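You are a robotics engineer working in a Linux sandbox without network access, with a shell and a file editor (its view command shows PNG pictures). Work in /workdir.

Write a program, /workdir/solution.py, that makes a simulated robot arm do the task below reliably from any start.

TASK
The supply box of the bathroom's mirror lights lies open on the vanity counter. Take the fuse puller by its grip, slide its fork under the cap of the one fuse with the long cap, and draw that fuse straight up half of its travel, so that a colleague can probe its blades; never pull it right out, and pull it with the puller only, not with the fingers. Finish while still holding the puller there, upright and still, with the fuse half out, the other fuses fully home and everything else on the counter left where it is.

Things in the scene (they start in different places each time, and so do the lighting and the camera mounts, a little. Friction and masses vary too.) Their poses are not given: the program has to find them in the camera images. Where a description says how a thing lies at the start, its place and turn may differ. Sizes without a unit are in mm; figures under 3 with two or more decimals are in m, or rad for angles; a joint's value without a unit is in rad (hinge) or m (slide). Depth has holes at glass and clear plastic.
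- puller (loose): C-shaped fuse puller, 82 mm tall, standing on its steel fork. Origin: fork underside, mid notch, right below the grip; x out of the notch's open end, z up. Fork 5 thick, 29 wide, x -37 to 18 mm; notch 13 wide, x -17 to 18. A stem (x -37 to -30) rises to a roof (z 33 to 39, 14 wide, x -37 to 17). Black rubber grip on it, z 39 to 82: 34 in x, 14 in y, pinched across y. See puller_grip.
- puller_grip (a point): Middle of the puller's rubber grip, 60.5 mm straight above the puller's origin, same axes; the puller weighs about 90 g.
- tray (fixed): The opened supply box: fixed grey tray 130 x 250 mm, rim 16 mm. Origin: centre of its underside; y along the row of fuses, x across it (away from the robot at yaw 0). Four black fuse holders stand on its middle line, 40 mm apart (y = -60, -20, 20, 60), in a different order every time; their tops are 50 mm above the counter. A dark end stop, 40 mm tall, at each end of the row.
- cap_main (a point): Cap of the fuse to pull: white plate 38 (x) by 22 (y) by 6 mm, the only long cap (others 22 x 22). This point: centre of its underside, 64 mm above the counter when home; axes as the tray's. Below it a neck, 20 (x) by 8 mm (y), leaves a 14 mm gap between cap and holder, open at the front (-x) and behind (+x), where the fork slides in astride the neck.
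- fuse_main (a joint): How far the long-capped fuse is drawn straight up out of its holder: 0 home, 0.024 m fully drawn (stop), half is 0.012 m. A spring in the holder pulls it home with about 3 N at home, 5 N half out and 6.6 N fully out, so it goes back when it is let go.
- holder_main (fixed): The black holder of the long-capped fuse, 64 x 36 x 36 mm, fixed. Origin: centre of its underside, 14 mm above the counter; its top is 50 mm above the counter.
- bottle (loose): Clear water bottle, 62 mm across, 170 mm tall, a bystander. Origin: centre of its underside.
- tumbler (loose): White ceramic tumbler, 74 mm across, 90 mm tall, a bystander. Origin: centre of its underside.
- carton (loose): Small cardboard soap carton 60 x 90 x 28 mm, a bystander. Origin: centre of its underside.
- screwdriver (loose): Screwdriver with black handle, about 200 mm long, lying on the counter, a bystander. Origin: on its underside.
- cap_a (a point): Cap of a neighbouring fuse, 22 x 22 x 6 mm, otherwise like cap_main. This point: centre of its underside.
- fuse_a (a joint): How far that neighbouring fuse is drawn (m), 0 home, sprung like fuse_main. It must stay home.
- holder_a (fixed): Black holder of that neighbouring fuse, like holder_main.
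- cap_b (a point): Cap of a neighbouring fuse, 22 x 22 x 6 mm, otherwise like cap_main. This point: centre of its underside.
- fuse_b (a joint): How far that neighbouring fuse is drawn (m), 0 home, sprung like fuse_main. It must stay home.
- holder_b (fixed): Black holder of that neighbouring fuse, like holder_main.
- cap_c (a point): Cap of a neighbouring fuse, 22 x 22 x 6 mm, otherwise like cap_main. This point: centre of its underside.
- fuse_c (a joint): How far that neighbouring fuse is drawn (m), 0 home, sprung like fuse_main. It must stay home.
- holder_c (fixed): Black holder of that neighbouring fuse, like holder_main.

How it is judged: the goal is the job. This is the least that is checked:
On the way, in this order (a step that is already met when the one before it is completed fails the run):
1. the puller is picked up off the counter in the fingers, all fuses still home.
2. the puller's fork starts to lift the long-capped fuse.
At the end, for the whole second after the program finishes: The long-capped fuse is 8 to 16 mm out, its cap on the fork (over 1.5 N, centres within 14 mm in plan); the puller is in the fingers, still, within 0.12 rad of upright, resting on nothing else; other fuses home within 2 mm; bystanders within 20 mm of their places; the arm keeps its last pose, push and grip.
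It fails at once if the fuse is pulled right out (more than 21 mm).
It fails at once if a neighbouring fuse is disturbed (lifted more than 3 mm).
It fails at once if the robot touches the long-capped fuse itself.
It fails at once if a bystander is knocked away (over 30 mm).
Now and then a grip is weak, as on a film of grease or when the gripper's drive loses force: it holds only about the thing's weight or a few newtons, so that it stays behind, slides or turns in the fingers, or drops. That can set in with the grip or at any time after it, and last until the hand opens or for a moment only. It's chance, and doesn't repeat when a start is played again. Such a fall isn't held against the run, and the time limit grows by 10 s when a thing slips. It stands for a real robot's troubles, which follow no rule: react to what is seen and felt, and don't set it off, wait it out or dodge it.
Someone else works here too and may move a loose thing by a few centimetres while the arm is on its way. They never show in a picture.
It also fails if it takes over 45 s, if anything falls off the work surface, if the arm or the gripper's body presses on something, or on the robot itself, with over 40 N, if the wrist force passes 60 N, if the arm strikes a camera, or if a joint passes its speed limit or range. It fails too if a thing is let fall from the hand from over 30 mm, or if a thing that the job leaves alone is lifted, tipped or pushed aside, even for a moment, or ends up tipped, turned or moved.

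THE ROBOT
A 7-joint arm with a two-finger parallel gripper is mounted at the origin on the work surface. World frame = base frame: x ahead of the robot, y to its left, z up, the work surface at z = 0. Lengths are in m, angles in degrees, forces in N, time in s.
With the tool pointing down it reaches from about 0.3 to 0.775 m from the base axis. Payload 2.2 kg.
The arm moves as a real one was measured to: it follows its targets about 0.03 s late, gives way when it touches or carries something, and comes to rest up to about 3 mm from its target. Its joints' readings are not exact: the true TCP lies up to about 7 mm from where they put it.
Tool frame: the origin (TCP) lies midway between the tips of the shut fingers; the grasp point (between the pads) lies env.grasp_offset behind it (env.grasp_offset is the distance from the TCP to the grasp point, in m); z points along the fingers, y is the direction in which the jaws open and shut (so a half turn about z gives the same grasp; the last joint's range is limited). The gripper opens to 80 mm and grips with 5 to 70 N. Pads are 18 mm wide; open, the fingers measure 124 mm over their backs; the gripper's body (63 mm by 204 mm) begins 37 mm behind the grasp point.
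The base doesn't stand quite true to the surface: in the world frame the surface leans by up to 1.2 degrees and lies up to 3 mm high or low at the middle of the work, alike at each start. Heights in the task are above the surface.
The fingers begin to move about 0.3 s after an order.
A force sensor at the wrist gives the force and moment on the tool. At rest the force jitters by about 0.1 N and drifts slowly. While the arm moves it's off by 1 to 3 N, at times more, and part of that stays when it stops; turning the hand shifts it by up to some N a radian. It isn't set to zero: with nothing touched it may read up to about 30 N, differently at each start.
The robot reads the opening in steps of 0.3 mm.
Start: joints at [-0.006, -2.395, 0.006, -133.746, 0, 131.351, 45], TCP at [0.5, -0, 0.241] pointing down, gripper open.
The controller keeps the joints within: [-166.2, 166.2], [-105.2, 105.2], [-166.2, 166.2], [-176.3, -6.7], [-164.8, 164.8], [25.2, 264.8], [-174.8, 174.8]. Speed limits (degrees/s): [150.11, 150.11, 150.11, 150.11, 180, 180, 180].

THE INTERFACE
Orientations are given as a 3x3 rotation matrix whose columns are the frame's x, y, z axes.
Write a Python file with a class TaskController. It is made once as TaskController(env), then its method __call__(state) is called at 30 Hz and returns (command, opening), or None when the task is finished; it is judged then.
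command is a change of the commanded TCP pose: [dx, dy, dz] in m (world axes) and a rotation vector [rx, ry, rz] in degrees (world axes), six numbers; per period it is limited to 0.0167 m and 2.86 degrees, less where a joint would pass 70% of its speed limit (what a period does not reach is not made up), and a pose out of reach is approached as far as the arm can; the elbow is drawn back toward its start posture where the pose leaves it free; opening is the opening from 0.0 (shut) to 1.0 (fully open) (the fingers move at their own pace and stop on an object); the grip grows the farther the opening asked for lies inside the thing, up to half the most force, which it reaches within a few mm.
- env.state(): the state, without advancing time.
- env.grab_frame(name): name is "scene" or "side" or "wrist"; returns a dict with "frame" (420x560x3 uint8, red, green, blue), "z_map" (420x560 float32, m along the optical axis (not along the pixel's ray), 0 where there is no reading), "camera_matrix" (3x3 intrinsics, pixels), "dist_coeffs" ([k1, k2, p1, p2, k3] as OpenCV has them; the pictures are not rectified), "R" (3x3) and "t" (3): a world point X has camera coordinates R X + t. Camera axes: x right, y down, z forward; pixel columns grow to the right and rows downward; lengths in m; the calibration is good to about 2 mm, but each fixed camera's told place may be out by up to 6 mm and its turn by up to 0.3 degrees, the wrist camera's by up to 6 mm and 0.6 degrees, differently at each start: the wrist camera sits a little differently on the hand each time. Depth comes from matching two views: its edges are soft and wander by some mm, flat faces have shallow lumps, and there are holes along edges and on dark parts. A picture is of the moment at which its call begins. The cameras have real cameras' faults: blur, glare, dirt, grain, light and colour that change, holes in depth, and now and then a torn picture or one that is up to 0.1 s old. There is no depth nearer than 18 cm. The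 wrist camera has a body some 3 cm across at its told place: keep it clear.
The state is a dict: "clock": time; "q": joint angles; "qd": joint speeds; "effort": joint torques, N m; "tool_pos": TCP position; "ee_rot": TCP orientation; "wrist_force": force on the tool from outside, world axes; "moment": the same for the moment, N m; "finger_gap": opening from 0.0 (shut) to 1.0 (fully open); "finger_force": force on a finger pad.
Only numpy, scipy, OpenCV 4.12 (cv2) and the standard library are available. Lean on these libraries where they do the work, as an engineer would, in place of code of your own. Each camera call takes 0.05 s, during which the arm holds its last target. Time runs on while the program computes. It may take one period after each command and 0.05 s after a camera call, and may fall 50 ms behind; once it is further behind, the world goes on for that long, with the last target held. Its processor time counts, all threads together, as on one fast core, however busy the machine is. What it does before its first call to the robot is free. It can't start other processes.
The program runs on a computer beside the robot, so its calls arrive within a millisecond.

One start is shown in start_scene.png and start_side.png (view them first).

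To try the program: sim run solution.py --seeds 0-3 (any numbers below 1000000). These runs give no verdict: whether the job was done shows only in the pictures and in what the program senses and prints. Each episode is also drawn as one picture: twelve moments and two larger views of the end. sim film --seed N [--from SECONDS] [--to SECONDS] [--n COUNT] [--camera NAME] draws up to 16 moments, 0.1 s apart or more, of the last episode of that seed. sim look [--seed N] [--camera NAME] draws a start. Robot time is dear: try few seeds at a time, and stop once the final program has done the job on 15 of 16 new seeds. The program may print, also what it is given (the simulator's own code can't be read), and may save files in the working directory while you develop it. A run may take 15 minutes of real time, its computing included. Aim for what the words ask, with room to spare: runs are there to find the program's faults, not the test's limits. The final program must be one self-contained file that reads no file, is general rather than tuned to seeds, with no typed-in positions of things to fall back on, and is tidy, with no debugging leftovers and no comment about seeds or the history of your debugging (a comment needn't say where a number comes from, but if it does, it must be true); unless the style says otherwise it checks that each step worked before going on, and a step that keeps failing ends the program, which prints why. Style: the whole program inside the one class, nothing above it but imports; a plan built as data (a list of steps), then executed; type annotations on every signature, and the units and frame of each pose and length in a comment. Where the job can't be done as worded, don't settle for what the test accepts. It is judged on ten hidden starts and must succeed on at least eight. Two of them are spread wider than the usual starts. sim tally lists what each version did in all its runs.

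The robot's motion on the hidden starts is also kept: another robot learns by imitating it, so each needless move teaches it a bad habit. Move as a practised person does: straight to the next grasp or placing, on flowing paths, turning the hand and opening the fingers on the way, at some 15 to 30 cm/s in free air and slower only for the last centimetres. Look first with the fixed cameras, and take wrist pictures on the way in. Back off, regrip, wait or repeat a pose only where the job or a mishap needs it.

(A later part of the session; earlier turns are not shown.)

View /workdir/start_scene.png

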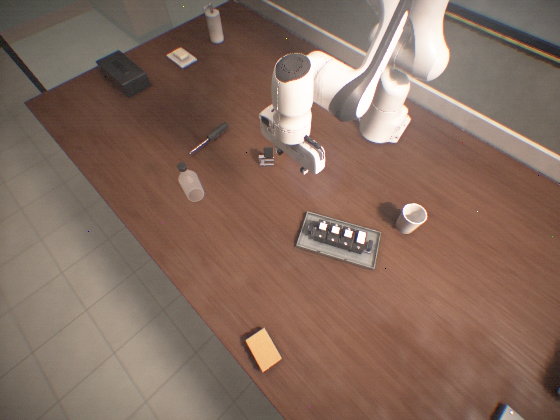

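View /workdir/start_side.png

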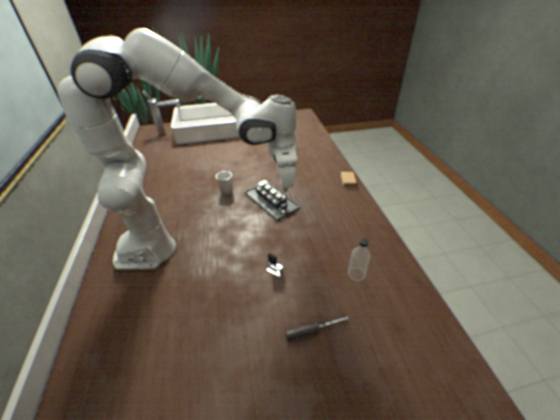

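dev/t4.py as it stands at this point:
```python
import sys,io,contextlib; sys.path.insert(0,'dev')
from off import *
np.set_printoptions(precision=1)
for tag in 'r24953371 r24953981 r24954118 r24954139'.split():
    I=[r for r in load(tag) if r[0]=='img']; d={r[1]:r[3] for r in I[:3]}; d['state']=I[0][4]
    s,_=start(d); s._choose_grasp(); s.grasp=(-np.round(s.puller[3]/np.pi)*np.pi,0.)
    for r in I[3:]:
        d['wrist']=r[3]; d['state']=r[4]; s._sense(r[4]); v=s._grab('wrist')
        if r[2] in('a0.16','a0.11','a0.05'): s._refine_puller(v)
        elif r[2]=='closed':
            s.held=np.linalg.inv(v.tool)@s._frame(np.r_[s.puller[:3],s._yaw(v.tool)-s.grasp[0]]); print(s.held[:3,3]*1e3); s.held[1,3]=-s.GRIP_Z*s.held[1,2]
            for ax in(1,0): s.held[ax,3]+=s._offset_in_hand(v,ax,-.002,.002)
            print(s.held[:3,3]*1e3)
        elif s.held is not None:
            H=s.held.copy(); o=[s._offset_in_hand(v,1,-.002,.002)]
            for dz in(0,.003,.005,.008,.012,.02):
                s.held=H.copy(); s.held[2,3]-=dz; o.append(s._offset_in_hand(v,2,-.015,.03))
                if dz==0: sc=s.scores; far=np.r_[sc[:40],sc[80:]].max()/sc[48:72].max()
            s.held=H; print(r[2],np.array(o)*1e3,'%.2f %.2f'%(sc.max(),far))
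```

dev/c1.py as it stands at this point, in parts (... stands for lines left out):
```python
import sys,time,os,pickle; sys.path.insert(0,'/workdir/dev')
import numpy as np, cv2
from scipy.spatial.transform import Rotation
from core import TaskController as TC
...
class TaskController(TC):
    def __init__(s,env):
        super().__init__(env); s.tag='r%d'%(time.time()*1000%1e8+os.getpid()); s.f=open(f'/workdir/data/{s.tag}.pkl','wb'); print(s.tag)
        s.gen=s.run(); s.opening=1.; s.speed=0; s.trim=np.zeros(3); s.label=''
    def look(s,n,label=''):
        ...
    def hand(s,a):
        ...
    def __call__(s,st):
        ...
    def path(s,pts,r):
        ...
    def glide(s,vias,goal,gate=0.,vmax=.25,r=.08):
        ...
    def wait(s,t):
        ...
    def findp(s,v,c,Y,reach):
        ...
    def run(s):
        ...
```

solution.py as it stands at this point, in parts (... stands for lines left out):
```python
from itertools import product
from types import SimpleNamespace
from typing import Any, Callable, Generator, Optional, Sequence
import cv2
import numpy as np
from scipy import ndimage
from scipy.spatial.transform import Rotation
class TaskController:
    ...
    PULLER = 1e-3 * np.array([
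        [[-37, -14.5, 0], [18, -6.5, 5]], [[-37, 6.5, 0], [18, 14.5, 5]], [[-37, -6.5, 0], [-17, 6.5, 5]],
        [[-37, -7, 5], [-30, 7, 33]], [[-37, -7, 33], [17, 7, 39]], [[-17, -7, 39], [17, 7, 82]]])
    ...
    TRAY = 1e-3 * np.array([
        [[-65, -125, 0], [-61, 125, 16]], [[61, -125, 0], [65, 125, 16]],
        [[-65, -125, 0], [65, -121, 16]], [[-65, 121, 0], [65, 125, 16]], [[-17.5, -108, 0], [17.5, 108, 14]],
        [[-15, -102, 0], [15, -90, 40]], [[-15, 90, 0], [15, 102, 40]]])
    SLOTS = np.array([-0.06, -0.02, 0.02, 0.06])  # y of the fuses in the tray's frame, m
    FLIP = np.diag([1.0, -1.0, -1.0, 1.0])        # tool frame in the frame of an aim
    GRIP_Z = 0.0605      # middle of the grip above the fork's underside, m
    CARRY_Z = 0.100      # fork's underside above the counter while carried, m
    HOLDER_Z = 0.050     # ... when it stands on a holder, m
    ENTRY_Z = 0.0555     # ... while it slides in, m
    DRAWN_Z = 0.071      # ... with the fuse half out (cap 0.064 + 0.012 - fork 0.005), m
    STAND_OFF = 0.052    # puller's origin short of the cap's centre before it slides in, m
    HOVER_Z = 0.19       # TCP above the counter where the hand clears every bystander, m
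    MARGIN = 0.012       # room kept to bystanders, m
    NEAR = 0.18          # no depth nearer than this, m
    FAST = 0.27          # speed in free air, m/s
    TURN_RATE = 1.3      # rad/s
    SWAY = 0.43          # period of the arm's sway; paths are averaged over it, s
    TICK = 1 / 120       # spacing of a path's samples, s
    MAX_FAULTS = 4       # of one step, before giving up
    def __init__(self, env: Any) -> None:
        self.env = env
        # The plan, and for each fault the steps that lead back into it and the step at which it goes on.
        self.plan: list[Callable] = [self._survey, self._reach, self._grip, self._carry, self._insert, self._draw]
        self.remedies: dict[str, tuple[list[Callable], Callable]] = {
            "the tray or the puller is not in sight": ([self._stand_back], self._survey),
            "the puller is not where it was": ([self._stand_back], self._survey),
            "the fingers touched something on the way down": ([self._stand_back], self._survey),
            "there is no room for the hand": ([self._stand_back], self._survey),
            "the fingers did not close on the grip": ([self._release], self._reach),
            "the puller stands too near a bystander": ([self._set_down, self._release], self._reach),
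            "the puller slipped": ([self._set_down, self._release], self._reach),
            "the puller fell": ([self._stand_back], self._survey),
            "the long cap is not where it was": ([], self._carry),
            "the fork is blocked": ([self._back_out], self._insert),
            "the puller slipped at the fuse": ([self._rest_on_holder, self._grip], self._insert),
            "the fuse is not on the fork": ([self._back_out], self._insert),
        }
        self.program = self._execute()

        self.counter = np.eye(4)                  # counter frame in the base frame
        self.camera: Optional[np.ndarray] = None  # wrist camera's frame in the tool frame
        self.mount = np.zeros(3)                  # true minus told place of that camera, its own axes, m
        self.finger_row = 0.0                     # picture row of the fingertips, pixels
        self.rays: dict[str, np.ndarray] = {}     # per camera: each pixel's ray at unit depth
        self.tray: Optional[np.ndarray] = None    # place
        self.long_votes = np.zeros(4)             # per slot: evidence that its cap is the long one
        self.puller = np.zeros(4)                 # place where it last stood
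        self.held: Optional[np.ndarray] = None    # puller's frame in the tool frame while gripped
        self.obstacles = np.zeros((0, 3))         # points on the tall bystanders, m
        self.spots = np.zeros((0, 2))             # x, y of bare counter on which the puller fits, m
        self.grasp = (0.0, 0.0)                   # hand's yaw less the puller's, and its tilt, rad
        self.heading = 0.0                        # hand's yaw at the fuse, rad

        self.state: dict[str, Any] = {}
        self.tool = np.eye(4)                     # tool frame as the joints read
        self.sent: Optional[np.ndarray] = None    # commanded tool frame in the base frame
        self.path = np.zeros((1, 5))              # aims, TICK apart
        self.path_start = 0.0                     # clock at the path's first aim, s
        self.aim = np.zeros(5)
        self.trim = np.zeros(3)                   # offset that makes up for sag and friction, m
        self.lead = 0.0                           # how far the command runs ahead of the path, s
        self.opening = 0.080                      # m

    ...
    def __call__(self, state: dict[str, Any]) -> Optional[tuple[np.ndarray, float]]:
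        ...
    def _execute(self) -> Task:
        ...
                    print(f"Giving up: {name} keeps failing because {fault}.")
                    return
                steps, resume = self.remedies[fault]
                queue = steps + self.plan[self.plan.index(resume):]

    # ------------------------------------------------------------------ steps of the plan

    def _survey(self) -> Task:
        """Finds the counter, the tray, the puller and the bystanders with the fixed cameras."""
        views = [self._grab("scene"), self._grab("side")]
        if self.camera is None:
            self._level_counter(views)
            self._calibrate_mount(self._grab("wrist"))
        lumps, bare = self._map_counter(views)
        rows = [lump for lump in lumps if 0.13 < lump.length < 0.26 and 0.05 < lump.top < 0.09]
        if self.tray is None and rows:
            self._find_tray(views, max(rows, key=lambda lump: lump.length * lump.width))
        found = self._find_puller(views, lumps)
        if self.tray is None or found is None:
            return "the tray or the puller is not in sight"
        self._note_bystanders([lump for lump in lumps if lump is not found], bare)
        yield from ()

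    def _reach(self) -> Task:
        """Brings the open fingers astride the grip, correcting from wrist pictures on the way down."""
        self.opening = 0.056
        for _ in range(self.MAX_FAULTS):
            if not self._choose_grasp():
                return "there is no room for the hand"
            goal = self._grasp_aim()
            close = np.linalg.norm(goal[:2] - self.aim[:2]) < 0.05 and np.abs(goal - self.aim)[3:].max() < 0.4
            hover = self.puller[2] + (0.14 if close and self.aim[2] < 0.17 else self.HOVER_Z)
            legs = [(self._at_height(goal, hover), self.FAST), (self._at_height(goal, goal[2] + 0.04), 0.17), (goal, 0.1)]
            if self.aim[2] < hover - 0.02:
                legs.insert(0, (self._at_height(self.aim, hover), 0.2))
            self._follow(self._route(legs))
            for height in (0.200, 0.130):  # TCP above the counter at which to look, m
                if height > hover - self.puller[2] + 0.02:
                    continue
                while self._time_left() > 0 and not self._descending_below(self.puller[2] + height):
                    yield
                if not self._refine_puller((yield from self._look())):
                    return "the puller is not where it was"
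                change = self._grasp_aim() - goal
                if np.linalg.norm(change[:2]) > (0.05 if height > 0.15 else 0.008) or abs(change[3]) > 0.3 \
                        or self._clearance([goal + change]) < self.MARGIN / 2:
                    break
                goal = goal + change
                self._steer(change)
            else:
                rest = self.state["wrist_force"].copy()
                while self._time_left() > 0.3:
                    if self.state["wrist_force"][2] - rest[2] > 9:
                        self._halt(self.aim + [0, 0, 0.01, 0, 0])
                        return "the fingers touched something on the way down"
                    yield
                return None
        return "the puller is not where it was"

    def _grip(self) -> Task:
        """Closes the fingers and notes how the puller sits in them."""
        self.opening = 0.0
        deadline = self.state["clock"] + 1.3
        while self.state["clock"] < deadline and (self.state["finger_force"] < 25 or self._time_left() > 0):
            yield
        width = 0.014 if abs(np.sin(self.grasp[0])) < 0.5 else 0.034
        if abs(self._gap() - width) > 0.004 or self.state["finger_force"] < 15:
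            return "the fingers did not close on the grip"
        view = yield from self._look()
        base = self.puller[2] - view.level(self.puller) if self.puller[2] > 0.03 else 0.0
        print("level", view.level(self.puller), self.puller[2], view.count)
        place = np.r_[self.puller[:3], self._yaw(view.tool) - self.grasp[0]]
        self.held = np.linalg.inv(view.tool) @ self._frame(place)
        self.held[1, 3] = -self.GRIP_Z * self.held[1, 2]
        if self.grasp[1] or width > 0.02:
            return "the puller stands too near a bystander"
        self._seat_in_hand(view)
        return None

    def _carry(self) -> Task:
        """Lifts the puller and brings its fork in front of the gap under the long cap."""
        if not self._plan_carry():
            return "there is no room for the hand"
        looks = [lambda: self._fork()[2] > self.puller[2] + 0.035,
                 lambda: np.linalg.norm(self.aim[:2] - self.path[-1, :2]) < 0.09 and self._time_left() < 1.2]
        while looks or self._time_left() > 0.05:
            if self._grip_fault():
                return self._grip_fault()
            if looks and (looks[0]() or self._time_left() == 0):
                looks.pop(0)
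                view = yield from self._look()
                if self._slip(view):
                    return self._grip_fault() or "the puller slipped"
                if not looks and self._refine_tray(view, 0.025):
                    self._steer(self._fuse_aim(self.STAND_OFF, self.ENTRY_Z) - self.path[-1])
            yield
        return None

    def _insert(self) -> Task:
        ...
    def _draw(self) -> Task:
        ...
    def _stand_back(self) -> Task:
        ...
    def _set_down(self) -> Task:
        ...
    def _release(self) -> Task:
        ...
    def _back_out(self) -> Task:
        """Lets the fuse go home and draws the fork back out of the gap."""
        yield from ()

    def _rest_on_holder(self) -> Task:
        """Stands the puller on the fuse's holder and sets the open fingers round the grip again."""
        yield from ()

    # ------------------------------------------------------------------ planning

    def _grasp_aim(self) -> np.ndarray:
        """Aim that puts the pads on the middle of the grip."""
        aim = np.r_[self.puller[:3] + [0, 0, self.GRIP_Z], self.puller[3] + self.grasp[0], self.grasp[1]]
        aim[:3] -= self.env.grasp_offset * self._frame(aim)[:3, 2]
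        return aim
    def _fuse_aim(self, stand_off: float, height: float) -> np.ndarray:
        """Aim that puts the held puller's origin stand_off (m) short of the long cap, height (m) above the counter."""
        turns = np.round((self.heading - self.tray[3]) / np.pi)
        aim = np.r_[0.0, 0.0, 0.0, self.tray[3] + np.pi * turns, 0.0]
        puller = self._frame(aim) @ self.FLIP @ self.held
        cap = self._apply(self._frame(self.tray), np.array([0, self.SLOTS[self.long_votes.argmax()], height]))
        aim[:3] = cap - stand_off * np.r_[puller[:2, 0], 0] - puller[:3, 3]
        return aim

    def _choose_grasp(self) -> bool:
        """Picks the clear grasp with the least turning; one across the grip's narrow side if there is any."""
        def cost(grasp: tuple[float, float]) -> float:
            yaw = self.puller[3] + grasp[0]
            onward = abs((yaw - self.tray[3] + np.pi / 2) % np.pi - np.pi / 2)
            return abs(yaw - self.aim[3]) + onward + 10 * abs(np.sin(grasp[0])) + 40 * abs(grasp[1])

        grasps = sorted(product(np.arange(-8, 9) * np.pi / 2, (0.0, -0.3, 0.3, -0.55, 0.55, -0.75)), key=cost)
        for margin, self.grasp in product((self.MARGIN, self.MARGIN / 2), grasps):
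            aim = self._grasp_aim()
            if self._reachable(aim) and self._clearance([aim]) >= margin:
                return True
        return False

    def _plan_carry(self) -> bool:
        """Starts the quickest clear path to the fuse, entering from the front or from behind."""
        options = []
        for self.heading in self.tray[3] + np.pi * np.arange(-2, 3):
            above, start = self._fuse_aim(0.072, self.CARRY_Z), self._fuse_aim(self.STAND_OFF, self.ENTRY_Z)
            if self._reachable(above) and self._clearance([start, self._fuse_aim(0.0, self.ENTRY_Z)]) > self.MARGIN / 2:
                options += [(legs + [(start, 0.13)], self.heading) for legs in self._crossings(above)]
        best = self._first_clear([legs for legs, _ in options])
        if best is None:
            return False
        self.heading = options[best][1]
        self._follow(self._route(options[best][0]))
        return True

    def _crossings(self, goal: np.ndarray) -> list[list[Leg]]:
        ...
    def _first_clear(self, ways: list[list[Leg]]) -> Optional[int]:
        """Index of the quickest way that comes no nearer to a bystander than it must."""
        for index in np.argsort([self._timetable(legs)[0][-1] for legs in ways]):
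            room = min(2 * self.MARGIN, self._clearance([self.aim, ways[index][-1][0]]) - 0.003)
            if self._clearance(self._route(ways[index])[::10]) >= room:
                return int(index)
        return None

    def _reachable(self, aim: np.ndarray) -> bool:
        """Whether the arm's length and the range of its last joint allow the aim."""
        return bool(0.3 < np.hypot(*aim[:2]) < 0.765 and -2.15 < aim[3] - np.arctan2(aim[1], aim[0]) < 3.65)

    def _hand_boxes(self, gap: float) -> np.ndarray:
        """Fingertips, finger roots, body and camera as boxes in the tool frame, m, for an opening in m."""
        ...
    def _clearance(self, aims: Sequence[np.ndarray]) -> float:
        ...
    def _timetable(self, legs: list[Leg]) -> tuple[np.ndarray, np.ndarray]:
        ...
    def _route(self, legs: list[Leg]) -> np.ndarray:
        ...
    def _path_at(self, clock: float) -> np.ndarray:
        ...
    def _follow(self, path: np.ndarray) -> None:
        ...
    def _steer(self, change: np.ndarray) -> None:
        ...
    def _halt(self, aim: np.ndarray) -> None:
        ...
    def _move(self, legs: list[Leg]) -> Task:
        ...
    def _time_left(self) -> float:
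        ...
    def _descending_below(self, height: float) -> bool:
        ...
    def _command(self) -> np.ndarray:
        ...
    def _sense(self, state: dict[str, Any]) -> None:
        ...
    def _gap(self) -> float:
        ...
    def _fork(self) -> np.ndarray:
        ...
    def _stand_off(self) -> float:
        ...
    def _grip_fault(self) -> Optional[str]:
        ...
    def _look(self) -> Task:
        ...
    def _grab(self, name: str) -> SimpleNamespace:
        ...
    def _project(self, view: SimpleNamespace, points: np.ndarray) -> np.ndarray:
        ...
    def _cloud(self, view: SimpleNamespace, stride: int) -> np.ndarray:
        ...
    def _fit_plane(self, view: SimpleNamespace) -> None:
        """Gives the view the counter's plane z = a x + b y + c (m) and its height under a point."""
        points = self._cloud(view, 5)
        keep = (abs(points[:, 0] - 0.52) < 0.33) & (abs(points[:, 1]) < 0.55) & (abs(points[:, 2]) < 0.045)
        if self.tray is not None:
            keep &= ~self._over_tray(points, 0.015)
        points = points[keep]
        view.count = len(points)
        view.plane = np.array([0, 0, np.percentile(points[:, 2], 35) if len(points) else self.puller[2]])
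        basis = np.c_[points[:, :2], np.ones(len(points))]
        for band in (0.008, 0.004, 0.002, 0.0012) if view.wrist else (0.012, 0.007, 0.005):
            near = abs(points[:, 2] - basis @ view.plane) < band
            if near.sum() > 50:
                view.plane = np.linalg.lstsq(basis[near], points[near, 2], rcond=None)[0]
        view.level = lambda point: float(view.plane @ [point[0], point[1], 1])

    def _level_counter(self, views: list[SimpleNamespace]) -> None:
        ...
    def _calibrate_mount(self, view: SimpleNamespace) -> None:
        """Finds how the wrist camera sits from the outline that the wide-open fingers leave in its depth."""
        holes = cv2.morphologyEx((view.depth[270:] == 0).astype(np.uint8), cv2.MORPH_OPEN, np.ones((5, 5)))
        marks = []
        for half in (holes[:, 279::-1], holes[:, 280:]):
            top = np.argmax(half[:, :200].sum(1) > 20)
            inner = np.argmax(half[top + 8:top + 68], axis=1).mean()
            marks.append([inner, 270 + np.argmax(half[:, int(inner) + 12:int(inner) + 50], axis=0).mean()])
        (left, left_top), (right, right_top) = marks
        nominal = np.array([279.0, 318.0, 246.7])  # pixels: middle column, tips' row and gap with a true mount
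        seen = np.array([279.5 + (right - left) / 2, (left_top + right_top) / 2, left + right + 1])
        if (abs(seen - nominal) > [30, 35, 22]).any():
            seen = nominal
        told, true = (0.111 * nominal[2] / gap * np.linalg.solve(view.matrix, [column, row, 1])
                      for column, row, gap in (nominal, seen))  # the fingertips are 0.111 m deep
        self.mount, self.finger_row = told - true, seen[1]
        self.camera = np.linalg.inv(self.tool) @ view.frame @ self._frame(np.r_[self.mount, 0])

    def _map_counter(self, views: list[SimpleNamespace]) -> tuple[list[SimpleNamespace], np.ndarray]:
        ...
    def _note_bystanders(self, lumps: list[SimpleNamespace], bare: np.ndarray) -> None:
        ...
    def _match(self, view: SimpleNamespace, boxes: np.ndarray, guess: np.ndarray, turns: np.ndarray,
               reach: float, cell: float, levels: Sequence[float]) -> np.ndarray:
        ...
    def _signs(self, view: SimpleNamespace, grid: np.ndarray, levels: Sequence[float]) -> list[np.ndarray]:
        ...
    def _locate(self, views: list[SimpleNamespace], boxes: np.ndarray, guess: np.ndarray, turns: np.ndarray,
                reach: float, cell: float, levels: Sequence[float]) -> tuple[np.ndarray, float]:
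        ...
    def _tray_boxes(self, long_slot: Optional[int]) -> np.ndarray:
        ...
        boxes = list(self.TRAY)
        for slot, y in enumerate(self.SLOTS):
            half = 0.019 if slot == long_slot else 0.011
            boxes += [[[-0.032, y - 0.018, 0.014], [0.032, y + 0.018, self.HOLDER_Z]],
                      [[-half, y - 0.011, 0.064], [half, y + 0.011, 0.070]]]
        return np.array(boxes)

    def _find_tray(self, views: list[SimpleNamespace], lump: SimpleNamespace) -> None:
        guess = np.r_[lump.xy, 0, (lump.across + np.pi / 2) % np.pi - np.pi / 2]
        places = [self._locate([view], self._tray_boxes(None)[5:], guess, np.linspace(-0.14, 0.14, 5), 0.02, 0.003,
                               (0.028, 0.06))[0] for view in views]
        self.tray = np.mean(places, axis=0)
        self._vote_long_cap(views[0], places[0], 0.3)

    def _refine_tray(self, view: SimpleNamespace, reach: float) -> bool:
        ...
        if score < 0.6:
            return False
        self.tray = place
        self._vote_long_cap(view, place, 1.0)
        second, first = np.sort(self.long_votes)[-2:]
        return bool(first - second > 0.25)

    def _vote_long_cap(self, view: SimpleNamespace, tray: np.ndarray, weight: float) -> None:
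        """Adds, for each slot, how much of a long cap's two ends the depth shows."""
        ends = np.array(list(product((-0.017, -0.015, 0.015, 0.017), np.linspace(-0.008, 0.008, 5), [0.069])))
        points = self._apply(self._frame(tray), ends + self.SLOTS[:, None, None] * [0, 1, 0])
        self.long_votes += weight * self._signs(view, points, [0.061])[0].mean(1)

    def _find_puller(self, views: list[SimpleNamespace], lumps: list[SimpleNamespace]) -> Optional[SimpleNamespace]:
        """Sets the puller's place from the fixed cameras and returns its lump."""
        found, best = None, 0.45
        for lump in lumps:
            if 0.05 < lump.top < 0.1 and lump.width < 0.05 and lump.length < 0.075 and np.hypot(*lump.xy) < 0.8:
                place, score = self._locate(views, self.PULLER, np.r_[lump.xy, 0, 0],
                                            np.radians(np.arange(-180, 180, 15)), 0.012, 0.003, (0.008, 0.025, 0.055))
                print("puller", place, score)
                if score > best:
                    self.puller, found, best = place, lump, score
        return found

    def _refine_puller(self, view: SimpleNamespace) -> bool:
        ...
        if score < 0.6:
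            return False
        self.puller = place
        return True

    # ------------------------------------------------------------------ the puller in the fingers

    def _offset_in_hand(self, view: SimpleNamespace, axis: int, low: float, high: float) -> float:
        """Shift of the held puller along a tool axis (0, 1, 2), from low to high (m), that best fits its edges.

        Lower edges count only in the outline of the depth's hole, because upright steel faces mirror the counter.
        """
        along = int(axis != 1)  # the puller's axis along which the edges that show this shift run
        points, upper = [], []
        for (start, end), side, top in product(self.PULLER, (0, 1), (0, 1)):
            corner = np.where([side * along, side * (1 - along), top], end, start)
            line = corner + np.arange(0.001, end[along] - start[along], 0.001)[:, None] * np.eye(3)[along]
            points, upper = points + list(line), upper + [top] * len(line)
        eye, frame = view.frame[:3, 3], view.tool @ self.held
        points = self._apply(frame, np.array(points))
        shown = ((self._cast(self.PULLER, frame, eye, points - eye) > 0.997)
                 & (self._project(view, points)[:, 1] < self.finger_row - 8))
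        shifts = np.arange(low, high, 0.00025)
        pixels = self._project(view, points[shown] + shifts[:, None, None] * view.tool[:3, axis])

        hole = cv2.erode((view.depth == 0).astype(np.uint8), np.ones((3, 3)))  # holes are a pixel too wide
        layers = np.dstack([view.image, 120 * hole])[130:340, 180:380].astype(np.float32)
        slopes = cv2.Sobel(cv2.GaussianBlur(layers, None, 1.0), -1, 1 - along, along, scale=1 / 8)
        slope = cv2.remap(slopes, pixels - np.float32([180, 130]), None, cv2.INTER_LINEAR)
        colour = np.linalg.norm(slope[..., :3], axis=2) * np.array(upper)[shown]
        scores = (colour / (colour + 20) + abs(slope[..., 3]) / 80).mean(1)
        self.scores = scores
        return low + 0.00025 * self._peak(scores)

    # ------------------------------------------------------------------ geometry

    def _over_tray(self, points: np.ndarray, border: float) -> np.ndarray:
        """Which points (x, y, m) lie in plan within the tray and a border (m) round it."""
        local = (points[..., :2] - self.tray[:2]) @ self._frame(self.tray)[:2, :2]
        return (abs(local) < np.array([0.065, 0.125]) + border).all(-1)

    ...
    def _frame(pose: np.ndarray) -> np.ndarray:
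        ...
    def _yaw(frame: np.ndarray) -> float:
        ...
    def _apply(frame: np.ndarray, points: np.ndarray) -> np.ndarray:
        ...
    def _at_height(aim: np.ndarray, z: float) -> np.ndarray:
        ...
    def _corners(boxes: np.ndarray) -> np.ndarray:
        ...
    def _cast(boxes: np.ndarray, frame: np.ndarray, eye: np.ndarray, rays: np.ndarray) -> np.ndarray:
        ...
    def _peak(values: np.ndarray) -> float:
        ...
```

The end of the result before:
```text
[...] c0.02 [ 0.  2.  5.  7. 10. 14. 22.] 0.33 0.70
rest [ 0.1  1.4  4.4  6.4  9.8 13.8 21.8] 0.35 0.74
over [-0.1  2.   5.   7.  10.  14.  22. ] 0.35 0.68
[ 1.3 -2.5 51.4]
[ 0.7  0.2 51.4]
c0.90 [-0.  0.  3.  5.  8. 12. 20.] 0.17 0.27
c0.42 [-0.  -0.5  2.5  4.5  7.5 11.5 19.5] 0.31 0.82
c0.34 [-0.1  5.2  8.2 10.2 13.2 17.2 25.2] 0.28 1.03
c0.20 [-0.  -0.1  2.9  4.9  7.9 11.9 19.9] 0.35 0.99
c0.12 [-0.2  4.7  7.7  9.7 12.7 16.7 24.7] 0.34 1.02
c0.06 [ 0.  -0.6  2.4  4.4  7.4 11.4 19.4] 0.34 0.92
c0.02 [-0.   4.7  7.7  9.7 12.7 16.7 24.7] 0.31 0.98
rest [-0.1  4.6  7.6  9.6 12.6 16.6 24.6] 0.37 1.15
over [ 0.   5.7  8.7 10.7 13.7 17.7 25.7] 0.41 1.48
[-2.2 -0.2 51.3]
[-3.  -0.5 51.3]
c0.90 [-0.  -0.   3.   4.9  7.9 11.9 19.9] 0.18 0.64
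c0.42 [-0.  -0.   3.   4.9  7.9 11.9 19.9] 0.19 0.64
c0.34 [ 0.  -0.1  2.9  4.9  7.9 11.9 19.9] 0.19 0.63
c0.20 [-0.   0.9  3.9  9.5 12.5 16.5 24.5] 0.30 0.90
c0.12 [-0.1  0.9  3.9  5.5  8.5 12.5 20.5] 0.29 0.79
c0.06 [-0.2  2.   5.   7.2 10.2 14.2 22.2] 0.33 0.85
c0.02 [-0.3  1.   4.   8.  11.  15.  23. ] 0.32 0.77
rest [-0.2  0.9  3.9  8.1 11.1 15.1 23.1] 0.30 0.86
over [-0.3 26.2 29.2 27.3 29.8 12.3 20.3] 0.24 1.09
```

```bash
cd /workdir; cp solution.py /tmp/s.py; export OPENBLAS_NUM_THREADS=1 OPENCV_FOR_THREADS_NUM=1
sed -i 's|scores = (colour / (colour + 20) + abs(slope\[..., 3\]) / 80).mean(1)|scores = (colour / (colour + 20)).mean(1)|' solution.py;  python3 dev/t4.py | grep -v puller > /tmp/a
cp /tmp/s.py solution.py
sed -i 's|scores = (colour / (colour + 20) + abs(slope\[..., 3\]) / 80).mean(1)|out = self._cast(self.PULLER, frame, eye, points[shown] - eye - 0.0005 * view.frame[:3, 1]) == np.inf; scores = (slope[..., 3] * out / 80).mean(1)|' solution.py;  python3 dev/t4.py | grep -v puller > /tmp/b; cp /tmp/s.py solution.py; paste /tmp/a /tmp/b | expand -t 64
```

```text
[ 0.2  0.2 51.7]                                                [ 0.2  0.2 51.7]
[ 0.4 -0.6 51.7]                                                [-1.8 -2.  51.7]
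c0.90 [-0.3 -0.4  2.6  4.6  7.6 11.6 19.6] 0.19 0.43            c0.90 [ -2. -15. -15. -15. -15. -15. -15.] 0.00 nan
c0.42 [-0.1 -0.3  2.7  4.7  7.7 11.7 19.7] 0.17 0.47            c0.42 [ -2. -15. -15. -15. -15. -15. -15.] 0.00 nan
c0.34 [-0.3 -0.9  2.1  4.1  7.1 11.1 19.1] 0.25 0.57            c0.34 [ 1.7  1.9  4.9  6.9  9.9 13.9 21.9] 0.12 0.26
c0.20 [-0.6 -0.9  2.1  4.1  7.1 11.1 19.1] 0.29 0.47            c0.20 [ 1.7  1.3  4.3  6.3  9.3 13.3 21.3] 0.11 0.32
c0.12 [-0.7  3.2  6.2  8.2 11.2 15.2 23.2] 0.23 0.59            c0.12 [ 1.7  2.1  5.1  7.1 10.1 14.1 22.1] 0.10 0.39
c0.06 [-0.6 -2.3  0.7  2.7  5.7  9.7 17.7] 0.20 0.64            c0.06 [ 1.7  2.1  5.1  7.1 10.1 14.1 22.1] 0.13 0.33
c0.02 [-0.5 -2.7  0.3  2.3  5.3  9.3 17.3] 0.25 0.66            c0.02 [ 1.7  2.   5.   7.  10.  14.  21.9] 0.11 0.22
rest [-0.7 -2.3  0.7  2.7  5.7  9.7 17.7] 0.22 0.70             rest [ 1.7  1.9  4.9  6.9  9.9 13.9 21.9] 0.11 0.33
over [-0.9  2.5  5.5  7.5 10.5 14.5 22.5] 0.23 0.49             over [ 1.5 28.2 29.8  8.3 11.3 15.3 23.5] 0.05 1.26
[-1.1  0.8 51.1]                                                [-1.1  0.8 51.1]
[-1.9 -0.3 51.1]                                                [-3.1 -2.  51.1]
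c0.90 [-0.  -0.1  2.9  4.9  7.4 11.4 19.4] 0.19 0.62            c0.90 [ -2. -15. -15. -15. -15. -15. -15.] 0.00 nan
c0.42 [ 0.1  0.5  3.5  5.5  7.7 11.7 19.7] 0.19 0.63            c0.42 [-2.   4.7  7.7  9.7 12.7 16.7 24.7] 0.09 1.25
c0.34 [ 0.1  1.2  4.2  6.2  9.5 13.5 21.5] 0.21 0.57            c0.34 [-2.   4.7  7.7  9.7 12.7 16.7 24.7] 0.08 1.09
c0.20 [ 0.   1.7  4.7  6.7  9.8 13.8 21.8] 0.24 0.59            c0.20 [-2.   4.7  7.7  9.7 12.7 16.7 24.7] 0.07 1.16
c0.12 [-0.5  1.7  4.7  6.7  9.8 13.8 21.8] 0.22 0.61            c0.12 [-2.   4.7  7.7  9.7 12.7 16.7 24.7] 0.08 1.18
c0.06 [-0.5  1.9  4.9  6.9  9.8 13.8 21.8] 0.23 0.62            c0.06 [-2.   4.7  7.7  9.7 12.7 16.7 24.7] 0.09 1.19
c0.02 [ 0.3  1.8  4.8  6.8  9.7 13.7 21.7] 0.20 0.70            c0.02 [-2.   4.7  7.7  9.7 12.7 16.7 24.7] 0.08 1.13
rest [ 0.2  1.3  4.3  6.3  9.7 13.7 21.7] 0.23 0.67             rest [-2.   4.7  7.7  9.7 12.7 16.7 24.7] 0.10 1.46
over [ 0.1  1.7  4.7  6.7  9.8 13.8 21.8] 0.23 0.69             over [-2.   6.3  9.3 11.3 14.3 18.3 26.3] 0.09 2.27
[ 1.3 -2.5 51.4]                                                [ 1.3 -2.5 51.4]
[ 0.7  0.2 51.4]                                                [-0.7 -2.  51.4]
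c0.90 [-0.  0.  3.  5.  8. 12. 20.] 0.17 0.27                   c0.90 [ -2. -15. -15. -15. -15. -15. -15.] 0.00 nan
c0.42 [-0.1  0.   3.   5.   8.  12.  20. ] 0.16 0.33            c0.42 [-0.   2.1  5.1  7.1 10.1 14.1 22.1] 0.12 0.19
c0.34 [ -0.2 -11.6  -8.6  -6.6  -3.6   0.4   8.4] 0.14 1.12     c0.34 [-2.   2.1  5.1  7.1 10.1 14.1 22.1] 0.12 0.17
c0.20 [-0.2  0.2  3.2  5.2  8.2 12.2 20.2] 0.22 0.81            c0.20 [-0.6  2.1  5.1  7.1 10.1 14.1 22.1] 0.11 0.09
c0.12 [-0.2  0.2  3.2  5.2  8.2 12.2 20.2] 0.20 0.65            c0.12 [-1.5  1.9  4.9  6.9  9.9 13.9 21.9] 0.08 0.68
c0.06 [-0.1 -0.5  2.5  4.5  7.5 11.5 19.5] 0.19 0.67            c0.06 [-1.5  2.1  5.1  7.1 10.1 14.1 22.1] 0.12 0.11
c0.02 [-0.2 -0.5  2.5  4.5  7.5 11.5 19.5] 0.16 0.56            c0.02 [-1.4  2.1  5.1  7.1 10.1 14.1 22.1] 0.09 0.44
rest [-0.2  4.   7.   9.  12.  16.  24. ] 0.17 0.95             rest [-0.6  2.1  5.1  7.1 10.1 14.1 22.1] 0.11 0.22
over [-0.1  4.5  7.5  9.5 12.5 16.5 24.5] 0.24 1.36             over [ 1.5  3.   6.   8.  11.  15.  23. ] 0.11 0.37
[-2.2 -0.2 51.3]                                                [-2.2 -0.2 51.3]
[-3.  -0.5 51.3]                                                [-4.2 -2.  51.3]
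c0.90 [-0.  -0.   3.   4.9  7.9 11.9 19.9] 0.18 0.64            c0.90 [ -2. -15. -15. -15. -15. -15. -15.] 0.00 nan
c0.42 [-0.  -0.   3.   4.9  7.9 11.9 19.9] 0.19 0.64            c0.42 [ -2. -15. -15. -15. -15. -15. -15.] 0.00 nan
c0.34 [ 0.  -0.1  2.9  4.9  7.9 11.9 19.9] 0.19 0.63            c0.34 [ -2. -15. -15. -15. -15. -15. -15.] 0.00 nan
c0.20 [-0.2  0.3  3.3  5.1  8.1 12.1 20.1] 0.19 0.72            c0.20 [-2.   3.8  6.8  8.8 11.8 15.8 23.8] 0.08 1.02
c0.12 [-0.3  0.2  3.2  4.9  7.9 11.9 19.9] 0.18 0.58            c0.12 [-2.   3.7  6.7  8.7 11.7 15.7 23.7] 0.08 0.89
c0.06 [-0.4 29.8  3.1  5.   8.  12.  20. ] 0.20 1.10            c0.06 [-2.   2.2  5.2  7.2 10.2 14.2 22.2] 0.07 0.76
c0.02 [-0.4  0.1  3.1  5.   8.  12.  20. ] 0.19 0.70            c0.02 [-2.   2.3  5.3  7.3 10.3 14.3 22.3] 0.09 0.61
rest [-0.4  0.1  3.1  5.   8.  12.  20. ] 0.19 0.66             rest [-2.   3.7  6.7  8.7 11.7 15.7 23.7] 0.10 0.81
over [-0.4 -0.1  2.9  4.6  7.6 11.6 19.6] 0.17 0.72             over [-2.  28.2 29.8 12.1 15.1 19.1 27.1] 0.08 3.62
/workdir/dev/t4.py:18: RuntimeWarning: invalid value encountered in scalar divide
  if dz==0: sc=s.scores; far=np.r_[sc[:40],sc[80:]].max()/sc[48:72].max()
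```

```bash
cd /workdir; python3 - <<'E'
s=open('solution.py').read()
def cut(a,b,new):
    global s
    i=s.index(a); j=s.index(b,i); s=s[:i]+new+s[j:]
cut("    def _offset_in_hand","    # ------------------------------------------------------------------ geometry",'''    def _silhouette(self, view: SimpleNamespace) -> np.ndarray:
        """Mask of where the held puller should show in a wrist picture, above the fingertips."""
        window = np.s_[120:int(self.finger_row) - 6, 190:370]
        mask = np.zeros(view.depth.shape, bool)
        mask[window] = self._cast(self.PULLER, np.linalg.inv(self.camera) @ self.held, np.zeros(3), view.rays[window]) < np.inf
        return mask

    def _outline_shift(self, view: SimpleNamespace) -> tuple[float, float]:
        """Columns and rows (pixels) by which the hole that the held puller leaves in the depth is out of place."""
        model, hole = self._silhouette(view), view.depth == 0
        rows, columns = np.nonzero(model)
        top, bottom, middle = rows.min(), rows.max(), int(columns.mean())
        solid = np.flatnonzero(cv2.erode(model.astype(np.uint8), np.ones((1, 5)))[top + 6])
        down = np.median(np.argmax(model[:, solid], axis=0) - (top - 40) - np.argmax(hole[top - 40:, solid], axis=0))
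        band = np.s_[top + 6:min(top + 60, bottom), middle - 42:middle + 43]
        sides = [np.argmax(mask[band], axis=1) - np.argmax(mask[band][:, ::-1], axis=1) for mask in (hole, model)]
        return float(np.mean(np.sort(sides[0] - sides[1])[10:-10])) / 2, -float(down)

    def _sits_right(self, view: SimpleNamespace) -> bool:
        """Whether the puller, seen against the counter, is still where it was gripped; refines that sideways."""
        across, down = self._outline_shift(view)
        print("outline", across, down)
        if abs(down + 1) > 4.5 or abs(across) > 5:
            return False
        self.held[1, 3] += across * 0.156 / view.matrix[0, 0]  # the fork is 0.156 m deep
        return True

    def _creep(self, before: SimpleNamespace, after: SimpleNamespace) -> float:
        """Rows (pixels) by which the puller's roof and grip moved between two wrist pictures."""
        model = self._silhouette(before)
        middle = int(np.flatnonzero(model[int(self.finger_row) - 10]).mean())
        rows, columns = np.flatnonzero(model[:, middle]), slice(middle - 8, middle + 9)
        first, last = rows.min(), rows.max()
        strip = cv2.cvtColor(before.image, cv2.COLOR_RGB2GRAY)[first:last, columns]
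        field = cv2.cvtColor(after.image, cv2.COLOR_RGB2GRAY)[first - 40:last + 30, columns]
        fit = cv2.matchTemplate(field, strip, cv2.TM_CCOEFF_NORMED)[:, 0]
        print("creep", self._peak(fit) - 40, fit.max())
        return self._peak(fit) - 40

''')
cut("    def _survey","    def _reach",'''    def _survey(self) -> Task:
        """Finds the counter, the tray, the long cap, the puller and the bystanders."""
        views = [self._grab(name) for name in ("scene", "side", "wrist")]
        if self.camera is None:
            self._level_counter(views)
            self._calibrate_mount(views[2])
        lumps, bare = self._map_counter(views[:2])
        if not self._long_cap_known():
            self._find_tray(views, lumps)
        found = self._find_puller(views[:2], lumps)
        if not self._long_cap_known() or found is None:
            return "the long cap or the puller is not in sight"
        self._note_bystanders([lump for lump in lumps if lump is not found], bare)
        yield from ()

''')
s=s.replace("the tray or the puller is not in sight","the long cap or the puller is not in sight")
cut("        view = yield from self._look()\n        base","    # ------------------------------------------------------------------ planning",'''        place = np.r_[self.puller[:3], self._yaw(self.tool) - self.grasp[0]]
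        self.held = np.linalg.inv(self.tool) @ self._frame(place)
        self.held[1, 3] = -self.GRIP_Z * self.held[1, 2]
        return "the puller stands too near a bystander" if self.grasp[1] or width > 0.02 else None

    def _carry(self) -> Task:
        """Lifts the puller and brings its fork in front of the gap under the long cap."""
        if not self._plan_carry():
            return "there is no way to the fuse"
        checked = False
        while self._time_left() > 0.05:
            if self._gap() < 0.008 and np.linalg.norm(self._fork()[:2] - self.puller[:2]) < 0.015:
                return "the puller stayed behind"
            if self._grip_fault():
                return self._grip_fault()
            if not checked and self._fork()[2] > self.floor + 0.06:
                checked = True
                if not self._sits_right((yield from self._look())) and self._gap() > 0.008:
                    return "the puller slipped"
            yield
        return None

    def _line_up(self) -> Task:
        """Checks the puller and places the tray exactly, from a picture taken at rest in front of the gap."""
        self.reference = yield from self._look()
        if self._grip_fault() or not self._sits_right(self.reference):
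            return self._grip_fault() or "the puller slipped"
        return None if self._refine_tray(self.reference) else "the tray is not where it was"

    def _insert(self) -> Task:
        """Slides the fork astride the fuse's neck, stopping if it meets anything."""
        legs = [(self._fuse_aim(0.0, self.ENTRY_Z), 0.06)]
        if self._stand_off() > 0.03:
            legs.insert(0, (self._fuse_aim(0.045, self.ENTRY_Z), 0.04))
        rest = self.state["wrist_force"].copy()
        self._follow(self._route(legs))
        while self._time_left() > 0.15:
            if np.linalg.norm((self.state["wrist_force"] - rest)[:2]) > 5:
                self._halt(self.aim)
                return "the fork is blocked"
            yield
        return None

    def _draw(self) -> Task:
        """Raises the fork until the fuse is half out, and checks that it hangs there."""
        before = yield from self._look()
        self._creep(self.reference, before)
        rest = self.state["wrist_force"][2]
        goal = self._fuse_aim(0.0, self.DRAWN_Z)
        self._follow(self._route([(goal, 0.03)]))
        deadline = self.state["clock"] + 3.0
        pulls = []
        while len(pulls) < 8 and self.state["clock"] < deadline:
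            pull = rest - self.state["wrist_force"][2]
            if self._grip_fault() or pull > 12:
                return "the puller slipped at the fuse" if pull <= 12 else "the fuse is stuck"
            if self._time_left() == 0 and abs(self.tool[2, 3] - goal[2]) < 0.0008:
                pulls.append(pull)
            yield
        after = yield from self._look()
        self._creep(self.reference, after)
        if abs(self._creep(before, after)) > 2.5:
            return "the puller slipped at the fuse"
        if len(pulls) < 8 or np.mean(pulls) < 2.5:
            return "the fuse is not on the fork"
        lift = self._fork()[2] - self.tray[2] - self.DRAWN_Z + 0.012
        print(f"The fuse is {1000 * lift:.1f} mm out and pulls with {np.mean(pulls):.1f} N.")
        return None

    # ------------------------------------------------------------------ steps after a fault

    def _stand_back(self) -> Task:
        """Raises the empty hand, or if it is up already moves it aside, so that the fixed cameras see more."""
        self.held, self.opening = None, 0.056
        top = self._at_height(self.aim, 0.24) * [1, 1, 1, 1, 0]
        legs = [(self._at_height(self.aim, max(self.aim[2], self.HOVER_Z)), self.FAST), (top, self.FAST)]
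        if self.aim[2] > 0.23:
            turn = Rotation.from_euler("z", 0.25 if self.aim[1] < 0.05 else -0.25)
            legs = [(np.r_[turn.apply(top[:3]), top[3:]], self.FAST)]
        yield from self._move(legs)

    def _set_down(self) -> Task:
        """Stands the puller on the nearest bare spot of the counter."""
        if self._stand_off() < 0.07 and self._fork()[2] < self.floor + 0.08:
            yield from self._move([(self._at_height(self._fuse_aim(0.085, self.ENTRY_Z), self.aim[2]), 0.1)])
        fork = (self._frame(self.aim) @ self.FLIP @ self.held)[:3, 3]
        spot = np.r_[self.spots[np.linalg.norm(self.spots - fork[:2], axis=1).argmin()], self.floor]
        goal = self.aim + np.r_[spot - fork, 0, 0]
        legs = [(goal + [0, 0, min(0.04, fork[2] - self.floor), 0, 0], 0.2)]
        if np.linalg.norm((spot - fork)[:2]) > 0.02:
            height = self.CARRY_Z if self._over_tray(np.linspace(fork, spot), 0.02).any() else 0.055
            ways = [way + [(goal + [0, 0, 0.04, 0, 0], 0.2)] for way in self._crossings(goal + [0, 0, height, 0, 0])]
            best = self._first_clear(ways)
            if best is None:
                return "there is no way to a bare spot"
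            legs = ways[best]
        yield from self._lower(legs, goal)
        self.puller = np.r_[spot, self.aim[3] - self.grasp[0]]

    def _lower(self, legs: list[Leg], goal: np.ndarray) -> Task:
        """Follows the legs, then sinks to the goal aim or until the puller is felt to stand."""
        self._follow(self._route(legs + [(goal, 0.05)]))
        rest = self.state["wrist_force"][2]
        while self._time_left() > 0:
            if self.aim[2] > goal[2] + 0.035:
                rest += 0.1 * (self.state["wrist_force"][2] - rest)
            elif self.state["wrist_force"][2] - rest > 5:
                self._halt(self._at_height(self.aim, self.tool[2, 3]))
            yield

    def _release(self) -> Task:
        """Opens the fingers."""
        self.held, self.opening = None, 0.056
        deadline = self.state["clock"] + 1.0
        while self._gap() < 0.035 and self.state["clock"] < deadline:
            yield

    def _back_out(self) -> Task:
        """Lets the fuse go home and draws the fork back out of the gap."""
        level = self._fuse_aim(self.STAND_OFF, self.ENTRY_Z)
        yield from self._move([(self._at_height(self.aim, level[2]), 0.04), (level, 0.08)])

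    def _regrip(self) -> Task:
        """Lets the fuse go home, stands the puller on its holder and grips it afresh."""
        yield from ()

''')
cut("    def _find_tray","    def _vote_long_cap",'''    def _find_tray(self, views: list[SimpleNamespace], lumps: list[SimpleNamespace]) -> None:
        """Sets the tray's place from the fixed cameras, then from the wrist camera if that sees enough of it."""
        rows = [lump for lump in lumps if 0.13 < lump.length < 0.26 and 0.05 < lump.top < 0.09]
        if not rows:
            return
        row = max(rows, key=lambda lump: lump.length * lump.width)
        guess = np.r_[row.xy, 0, (row.across + np.pi / 2) % np.pi - np.pi / 2]
        places = [self._locate([view], self._tray_boxes(None)[5:], guess, np.linspace(-0.14, 0.14, 5), 0.02, 0.003,
                               (0.028, 0.06))[0] for view in views[:2]]
        self.tray = np.mean(places, axis=0)
        self._vote_long_cap(views[0], places[0], 0.5)
        self._fit_plane(views[2])
        self.tray[2] = self.floor = views[2].level(views[2].tool[:3, 3])
        self._refine_tray(views[2])

    def _refine_tray(self, view: SimpleNamespace) -> bool:
        """Updates the tray's place from a wrist picture; false if it does not fit."""
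        place, boxes = self.tray, self._tray_boxes(int(self.long_votes.argmax()))
        for turn, reach, cell in ((0.035, 0.015, 0.0025), (0.012, 0.004, 0.0013)):
            place, score = self._locate([view], boxes, place, turn * np.arange(-1, 2), reach, cell, (0.011, 0.025, 0.06))
        print("tray", place, score)
        if score < 0.7:
            return False
        self.tray = place
        self._vote_long_cap(view, place, 1.0)
        return True

    def _long_cap_known(self) -> bool:
        second, first = np.sort(self.long_votes)[-2:]
        return bool(first - second > 0.25)

''')
s=s.replace("""        self.camera = np.linalg.inv(self.tool) @ view.frame @ self._frame(np.r_[self.mount, 0])
""","""        view.frame, view.tool = view.frame @ self._frame(np.r_[self.mount, 0]), self.tool
        self.camera = np.linalg.inv(view.tool) @ view.frame
""")
s=s.replace("""                    self.puller, found, best = place, lump, score""","""                    self.puller, found, best = np.r_[place[:2], self.floor, place[3]], lump, score""")
s=s.replace("""            return False
        self.puller = place
""","""            return False
        if abs(place[2] - self.floor) > 0.0035:  # an old picture, taken from higher up than told
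            place[2] = self.puller[2]
        self.puller = place
""")
s=s.replace("        view.count = len(points)\n","").replace("else self.puller[2]])","else self.floor])")
s=s.replace("self._carry, self._insert, self._draw]","self._carry,\n                                     self._line_up, self._insert, self._draw]")
s=s.replace('''            "the long cap is not where it was": ([], self._carry),
            "the fork is blocked": ([self._back_out], self._insert),
            "the puller slipped at the fuse": ([self._rest_on_holder, self._grip], self._insert),
            "the fuse is not on the fork": ([self._back_out], self._insert),
''','''            "the puller stayed behind": ([self._release], self._reach),
            "the tray is not where it was": ([], self._line_up),
            "the fork is blocked": ([self._back_out], self._line_up),
            "the fuse is not on the fork": ([self._back_out], self._line_up),
''')
s=s.replace("""        self.tray: Optional""","""        self.floor = 0.0                          # z of the counter as the arm and its camera have it, m
        self.reference: Any = None                # wrist picture of the puller sitting right in the fingers
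        self.tray: Optional""")
open('solution.py','w').write(s)
E
cat > dev/log.py <<'E'
import sys,time,os,pickle; sys.path.insert(0,'/workdir')
import numpy as np
from solution import TaskController as TC
np.set_printoptions(suppress=True,precision=4,linewidth=200)
class Env:
    def __init__(s,env,c): s.env=env; s.c=c; s.grasp_offset=env.grasp_offset
    def state(s): return s.env.state()
    def grab_frame(s,n):
        st=s.env.state(); sh=s.env.grab_frame(n); c=s.c
        pickle.dump(('img',n,c.label(),sh,st,{k:(v.copy() if isinstance(v,np.ndarray) else v) for k,v in c.__dict__.items() if k in('counter','camera','mount','finger_row','floor','tray','long_votes','puller','held','grasp','heading')}),c.f); c.f.flush(); return sh
class TaskController(TC):
    def __init__(s,env):
        s.tag='r%d'%(time.time()*1000%1e8+os.getpid()); s.f=open(f'/workdir/data/{s.tag}.pkl','wb'); print(s.tag)
        super().__init__(Env(env,s))
    def label(s):
        try: return s.program.gi_frame.f_locals['step'].__name__
        except Exception: return 'end'
    def __call__(s,st):
        r=super().__call__(st)
        fork=s._fork()-np.r_[0,0,s.tray[2]] if s.held is not None else None
        pickle.dump(('st',st,s.counter@s._frame(s.aim),s.label(),s.trim.copy(),fork),s.f); s.f.flush()
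        return r
E
sim run dev/log.py --seeds 0-3 | sed -E 's/([0-9]\.[0-9]{4})[0-9]+/\1/g'
```

```text
seed 0: ran (38.93 s, 0.61 s of it while the program computed)
  peaks (forces smoothed over 0.04 s; joint_speed as a share of its limit): {'wrist_N': 8.46, 'joint_speed': 0.37}
  printed:
    r26284623
    tray [ 0.6328  0.0256  0.0037 -0.3562] 0.9571
    puller [ 0.4972 -0.2719 -0.0017 -1.1254] 0.9535
    wrist puller [ 0.5017 -0.2679  0.0042 -1.1744] 0.9734
    wrist puller [ 0.5017 -0.2689  0.0042 -1.1599] 0.9597
    outline -0.7058 2.0
    outline -0.0588 -40.0
    5.7 s, line_up: the puller slipped
    wrist puller [ 0.5181  0.0523  0.0025 -0.348 ] 0.9653
    outline -0.6176 1.0
    outline -0.4411 -40.0
    12.5 s, line_up: the puller slipped
    wrist puller [ 0.5179  0.0525  0.0025 -0.3536] 0.9649
    outline -1.0882 -27.0
    18.4 s, carry: the puller slipped
    wrist puller [ 0.5195  0.0521  0.0025 -0.3455] 0.9501
    outline -0.7647 1.0
    outline -0.1323 -40.0
    24.0 s, line_up: the puller slipped
    wrist puller [ 0.518   0.0527  0.0025 -0.3485] 0.9709
    outline -0.8823 1.0
    outline -0.0294 -40.0
    30.8 s, line_up: the puller slipped
    wrist puller [ 0.5181  0.0525  0.0025 -0.3472] 0.9679
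    outline -1.1470 1.0
    outline 0.2058 -40.0
    37.6 s, line_up: the puller slipped
    Giving up: line_up keeps failing because the puller slipped.
seed 1: ran (10.24 s, 0.69 s of it while the program computed)
  peaks (forces smoothed over 0.04 s; joint_speed as a share of its limit): {'wrist_N': 8.41, 'joint_speed': 0.42}
  printed:
    r26284622
    tray [0.5329 0.1798 0.0055 0.5268] 0.9563
    puller [ 0.4842 -0.2869 -0.0025  1.8209] 0.9398
    wrist puller [ 0.4851 -0.2871  0.006   1.8165] 0.9530
    wrist puller [ 0.4848 -0.2873  0.0062  1.8079] 0.9743
    outline -0.8088 -1.0
    outline -0.1911 -1.0
    tray [0.5334 0.1791 0.006  0.5281] 0.9669
    creep -0.0466 0.9681
    creep -0.0538 0.9751
    creep -0.0529 0.9939
    The fuse is 11.8 mm out and pulls with 5.2 N.
seed 2: ran (34.55 s, 0.57 s of it while the program computed)
  peaks (forces smoothed over 0.04 s; joint_speed as a share of its limit): {'wrist_N': 8.41, 'joint_speed': 0.46}; upsets: ['puller was moved 19 mm at 1.5 s']
  printed:
    r26284626
    tray [0.5663 0.0797 0.0027 0.0029] 0.9542
    puller [ 0.5377 -0.285  -0.0016  0.0737] 0.9820
    wrist puller [ 0.5554 -0.2963  0.0035  0.1482] 0.9497
    wrist puller [ 0.5558 -0.2954  0.0033  0.1365] 0.9599
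    outline 0.6617 -0.0
    outline 0.3088 -40.0
    5.9 s, line_up: the puller slipped
    wrist puller [ 0.4481  0.0471  0.0025 -0.0087] 0.9888
    outline 0.5735 1.0
    outline -0.2647 -40.0
    12.8 s, line_up: the puller slipped
    wrist puller [ 0.4478  0.0473  0.0025 -0.0021] 0.9766
    outline 0.8529 -0.0
    outline -0.1029 -40.0
    19.6 s, line_up: the puller slipped
    wrist puller [ 0.448   0.0474  0.0025 -0.0025] 0.9649
    outline 0.5441 1.0
    outline -0.0882 -40.0
    26.4 s, line_up: the puller slipped
    wrist puller [ 0.4477  0.0474  0.0025 -0.007 ] 0.9664
    outline 0.5441 1.0
    outline 0.1176 -40.0
    33.2 s, line_up: the puller slipped
    Giving up: line_up keeps failing because the puller slipped.
seed 3: ran (39.12 s, 0.63 s of it while the program computed)
  peaks (forces smoothed over 0.04 s; joint_speed as a share of its limit): {'wrist_N': 7.24, 'joint_speed': 0.81}; upsets: ['puller was moved 25 mm at 1.0 s']
  printed:
    r26284627
    tray [ 0.5971 -0.0103  0.0047  0.1624] 0.9576
    puller [ 0.5849 -0.2563 -0.0025  2.2475] 0.9969
    wrist puller [ 0.5722 -0.2308  0.005   2.2223] 0.9752
    wrist puller [ 0.5727 -0.2306  0.0053  2.2065] 0.9710
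    3.1 s, grip: the puller stands too near a bystander
    wrist puller [ 0.5421 -0.2344  0.005   2.21  ] 0.9702
    wrist puller [ 0.5422 -0.2335  0.0051  2.2054] 0.9593
    outline -0.5 1.0
    outline -0.2205 -40.0
    11.2 s, line_up: the puller slipped
    wrist puller [ 0.7177 -0.018   0.0059  3.285 ] 0.9615
    outline -0.8382 2.0
    outline 0.1764 -40.0
    17.8 s, line_up: the puller slipped
    wrist puller [ 0.7177 -0.0177  0.0059  3.3077] 0.9650
    outline -0.8676 3.0
    outline 0.1029 -40.0
    24.5 s, line_up: the puller slipped
    wrist puller [ 0.7179 -0.0172  0.0059  3.2748] 0.9597
    outline -0.6764 3.0
    outline -0.0735 -40.0
    31.1 s, line_up: the puller slipped
    wrist puller [ 0.7178 -0.0175  0.0059  3.306 ] 0.9721
    outline -0.75 3.0
    outline 0.0147 -40.0
    37.8 s, line_up: the puller slipped
    Giving up: line_up keeps failing because the puller slipped.
seed 0 drawn, picture: /workdir/pics/film_41_0.png
seed 1 drawn, picture: /workdir/pics/film_41_1.png
seed 2 drawn, picture: /workdir/pics/film_41_2.png
seed 3 drawn, picture: /workdir/pics/film_41_3.png
4 run
```

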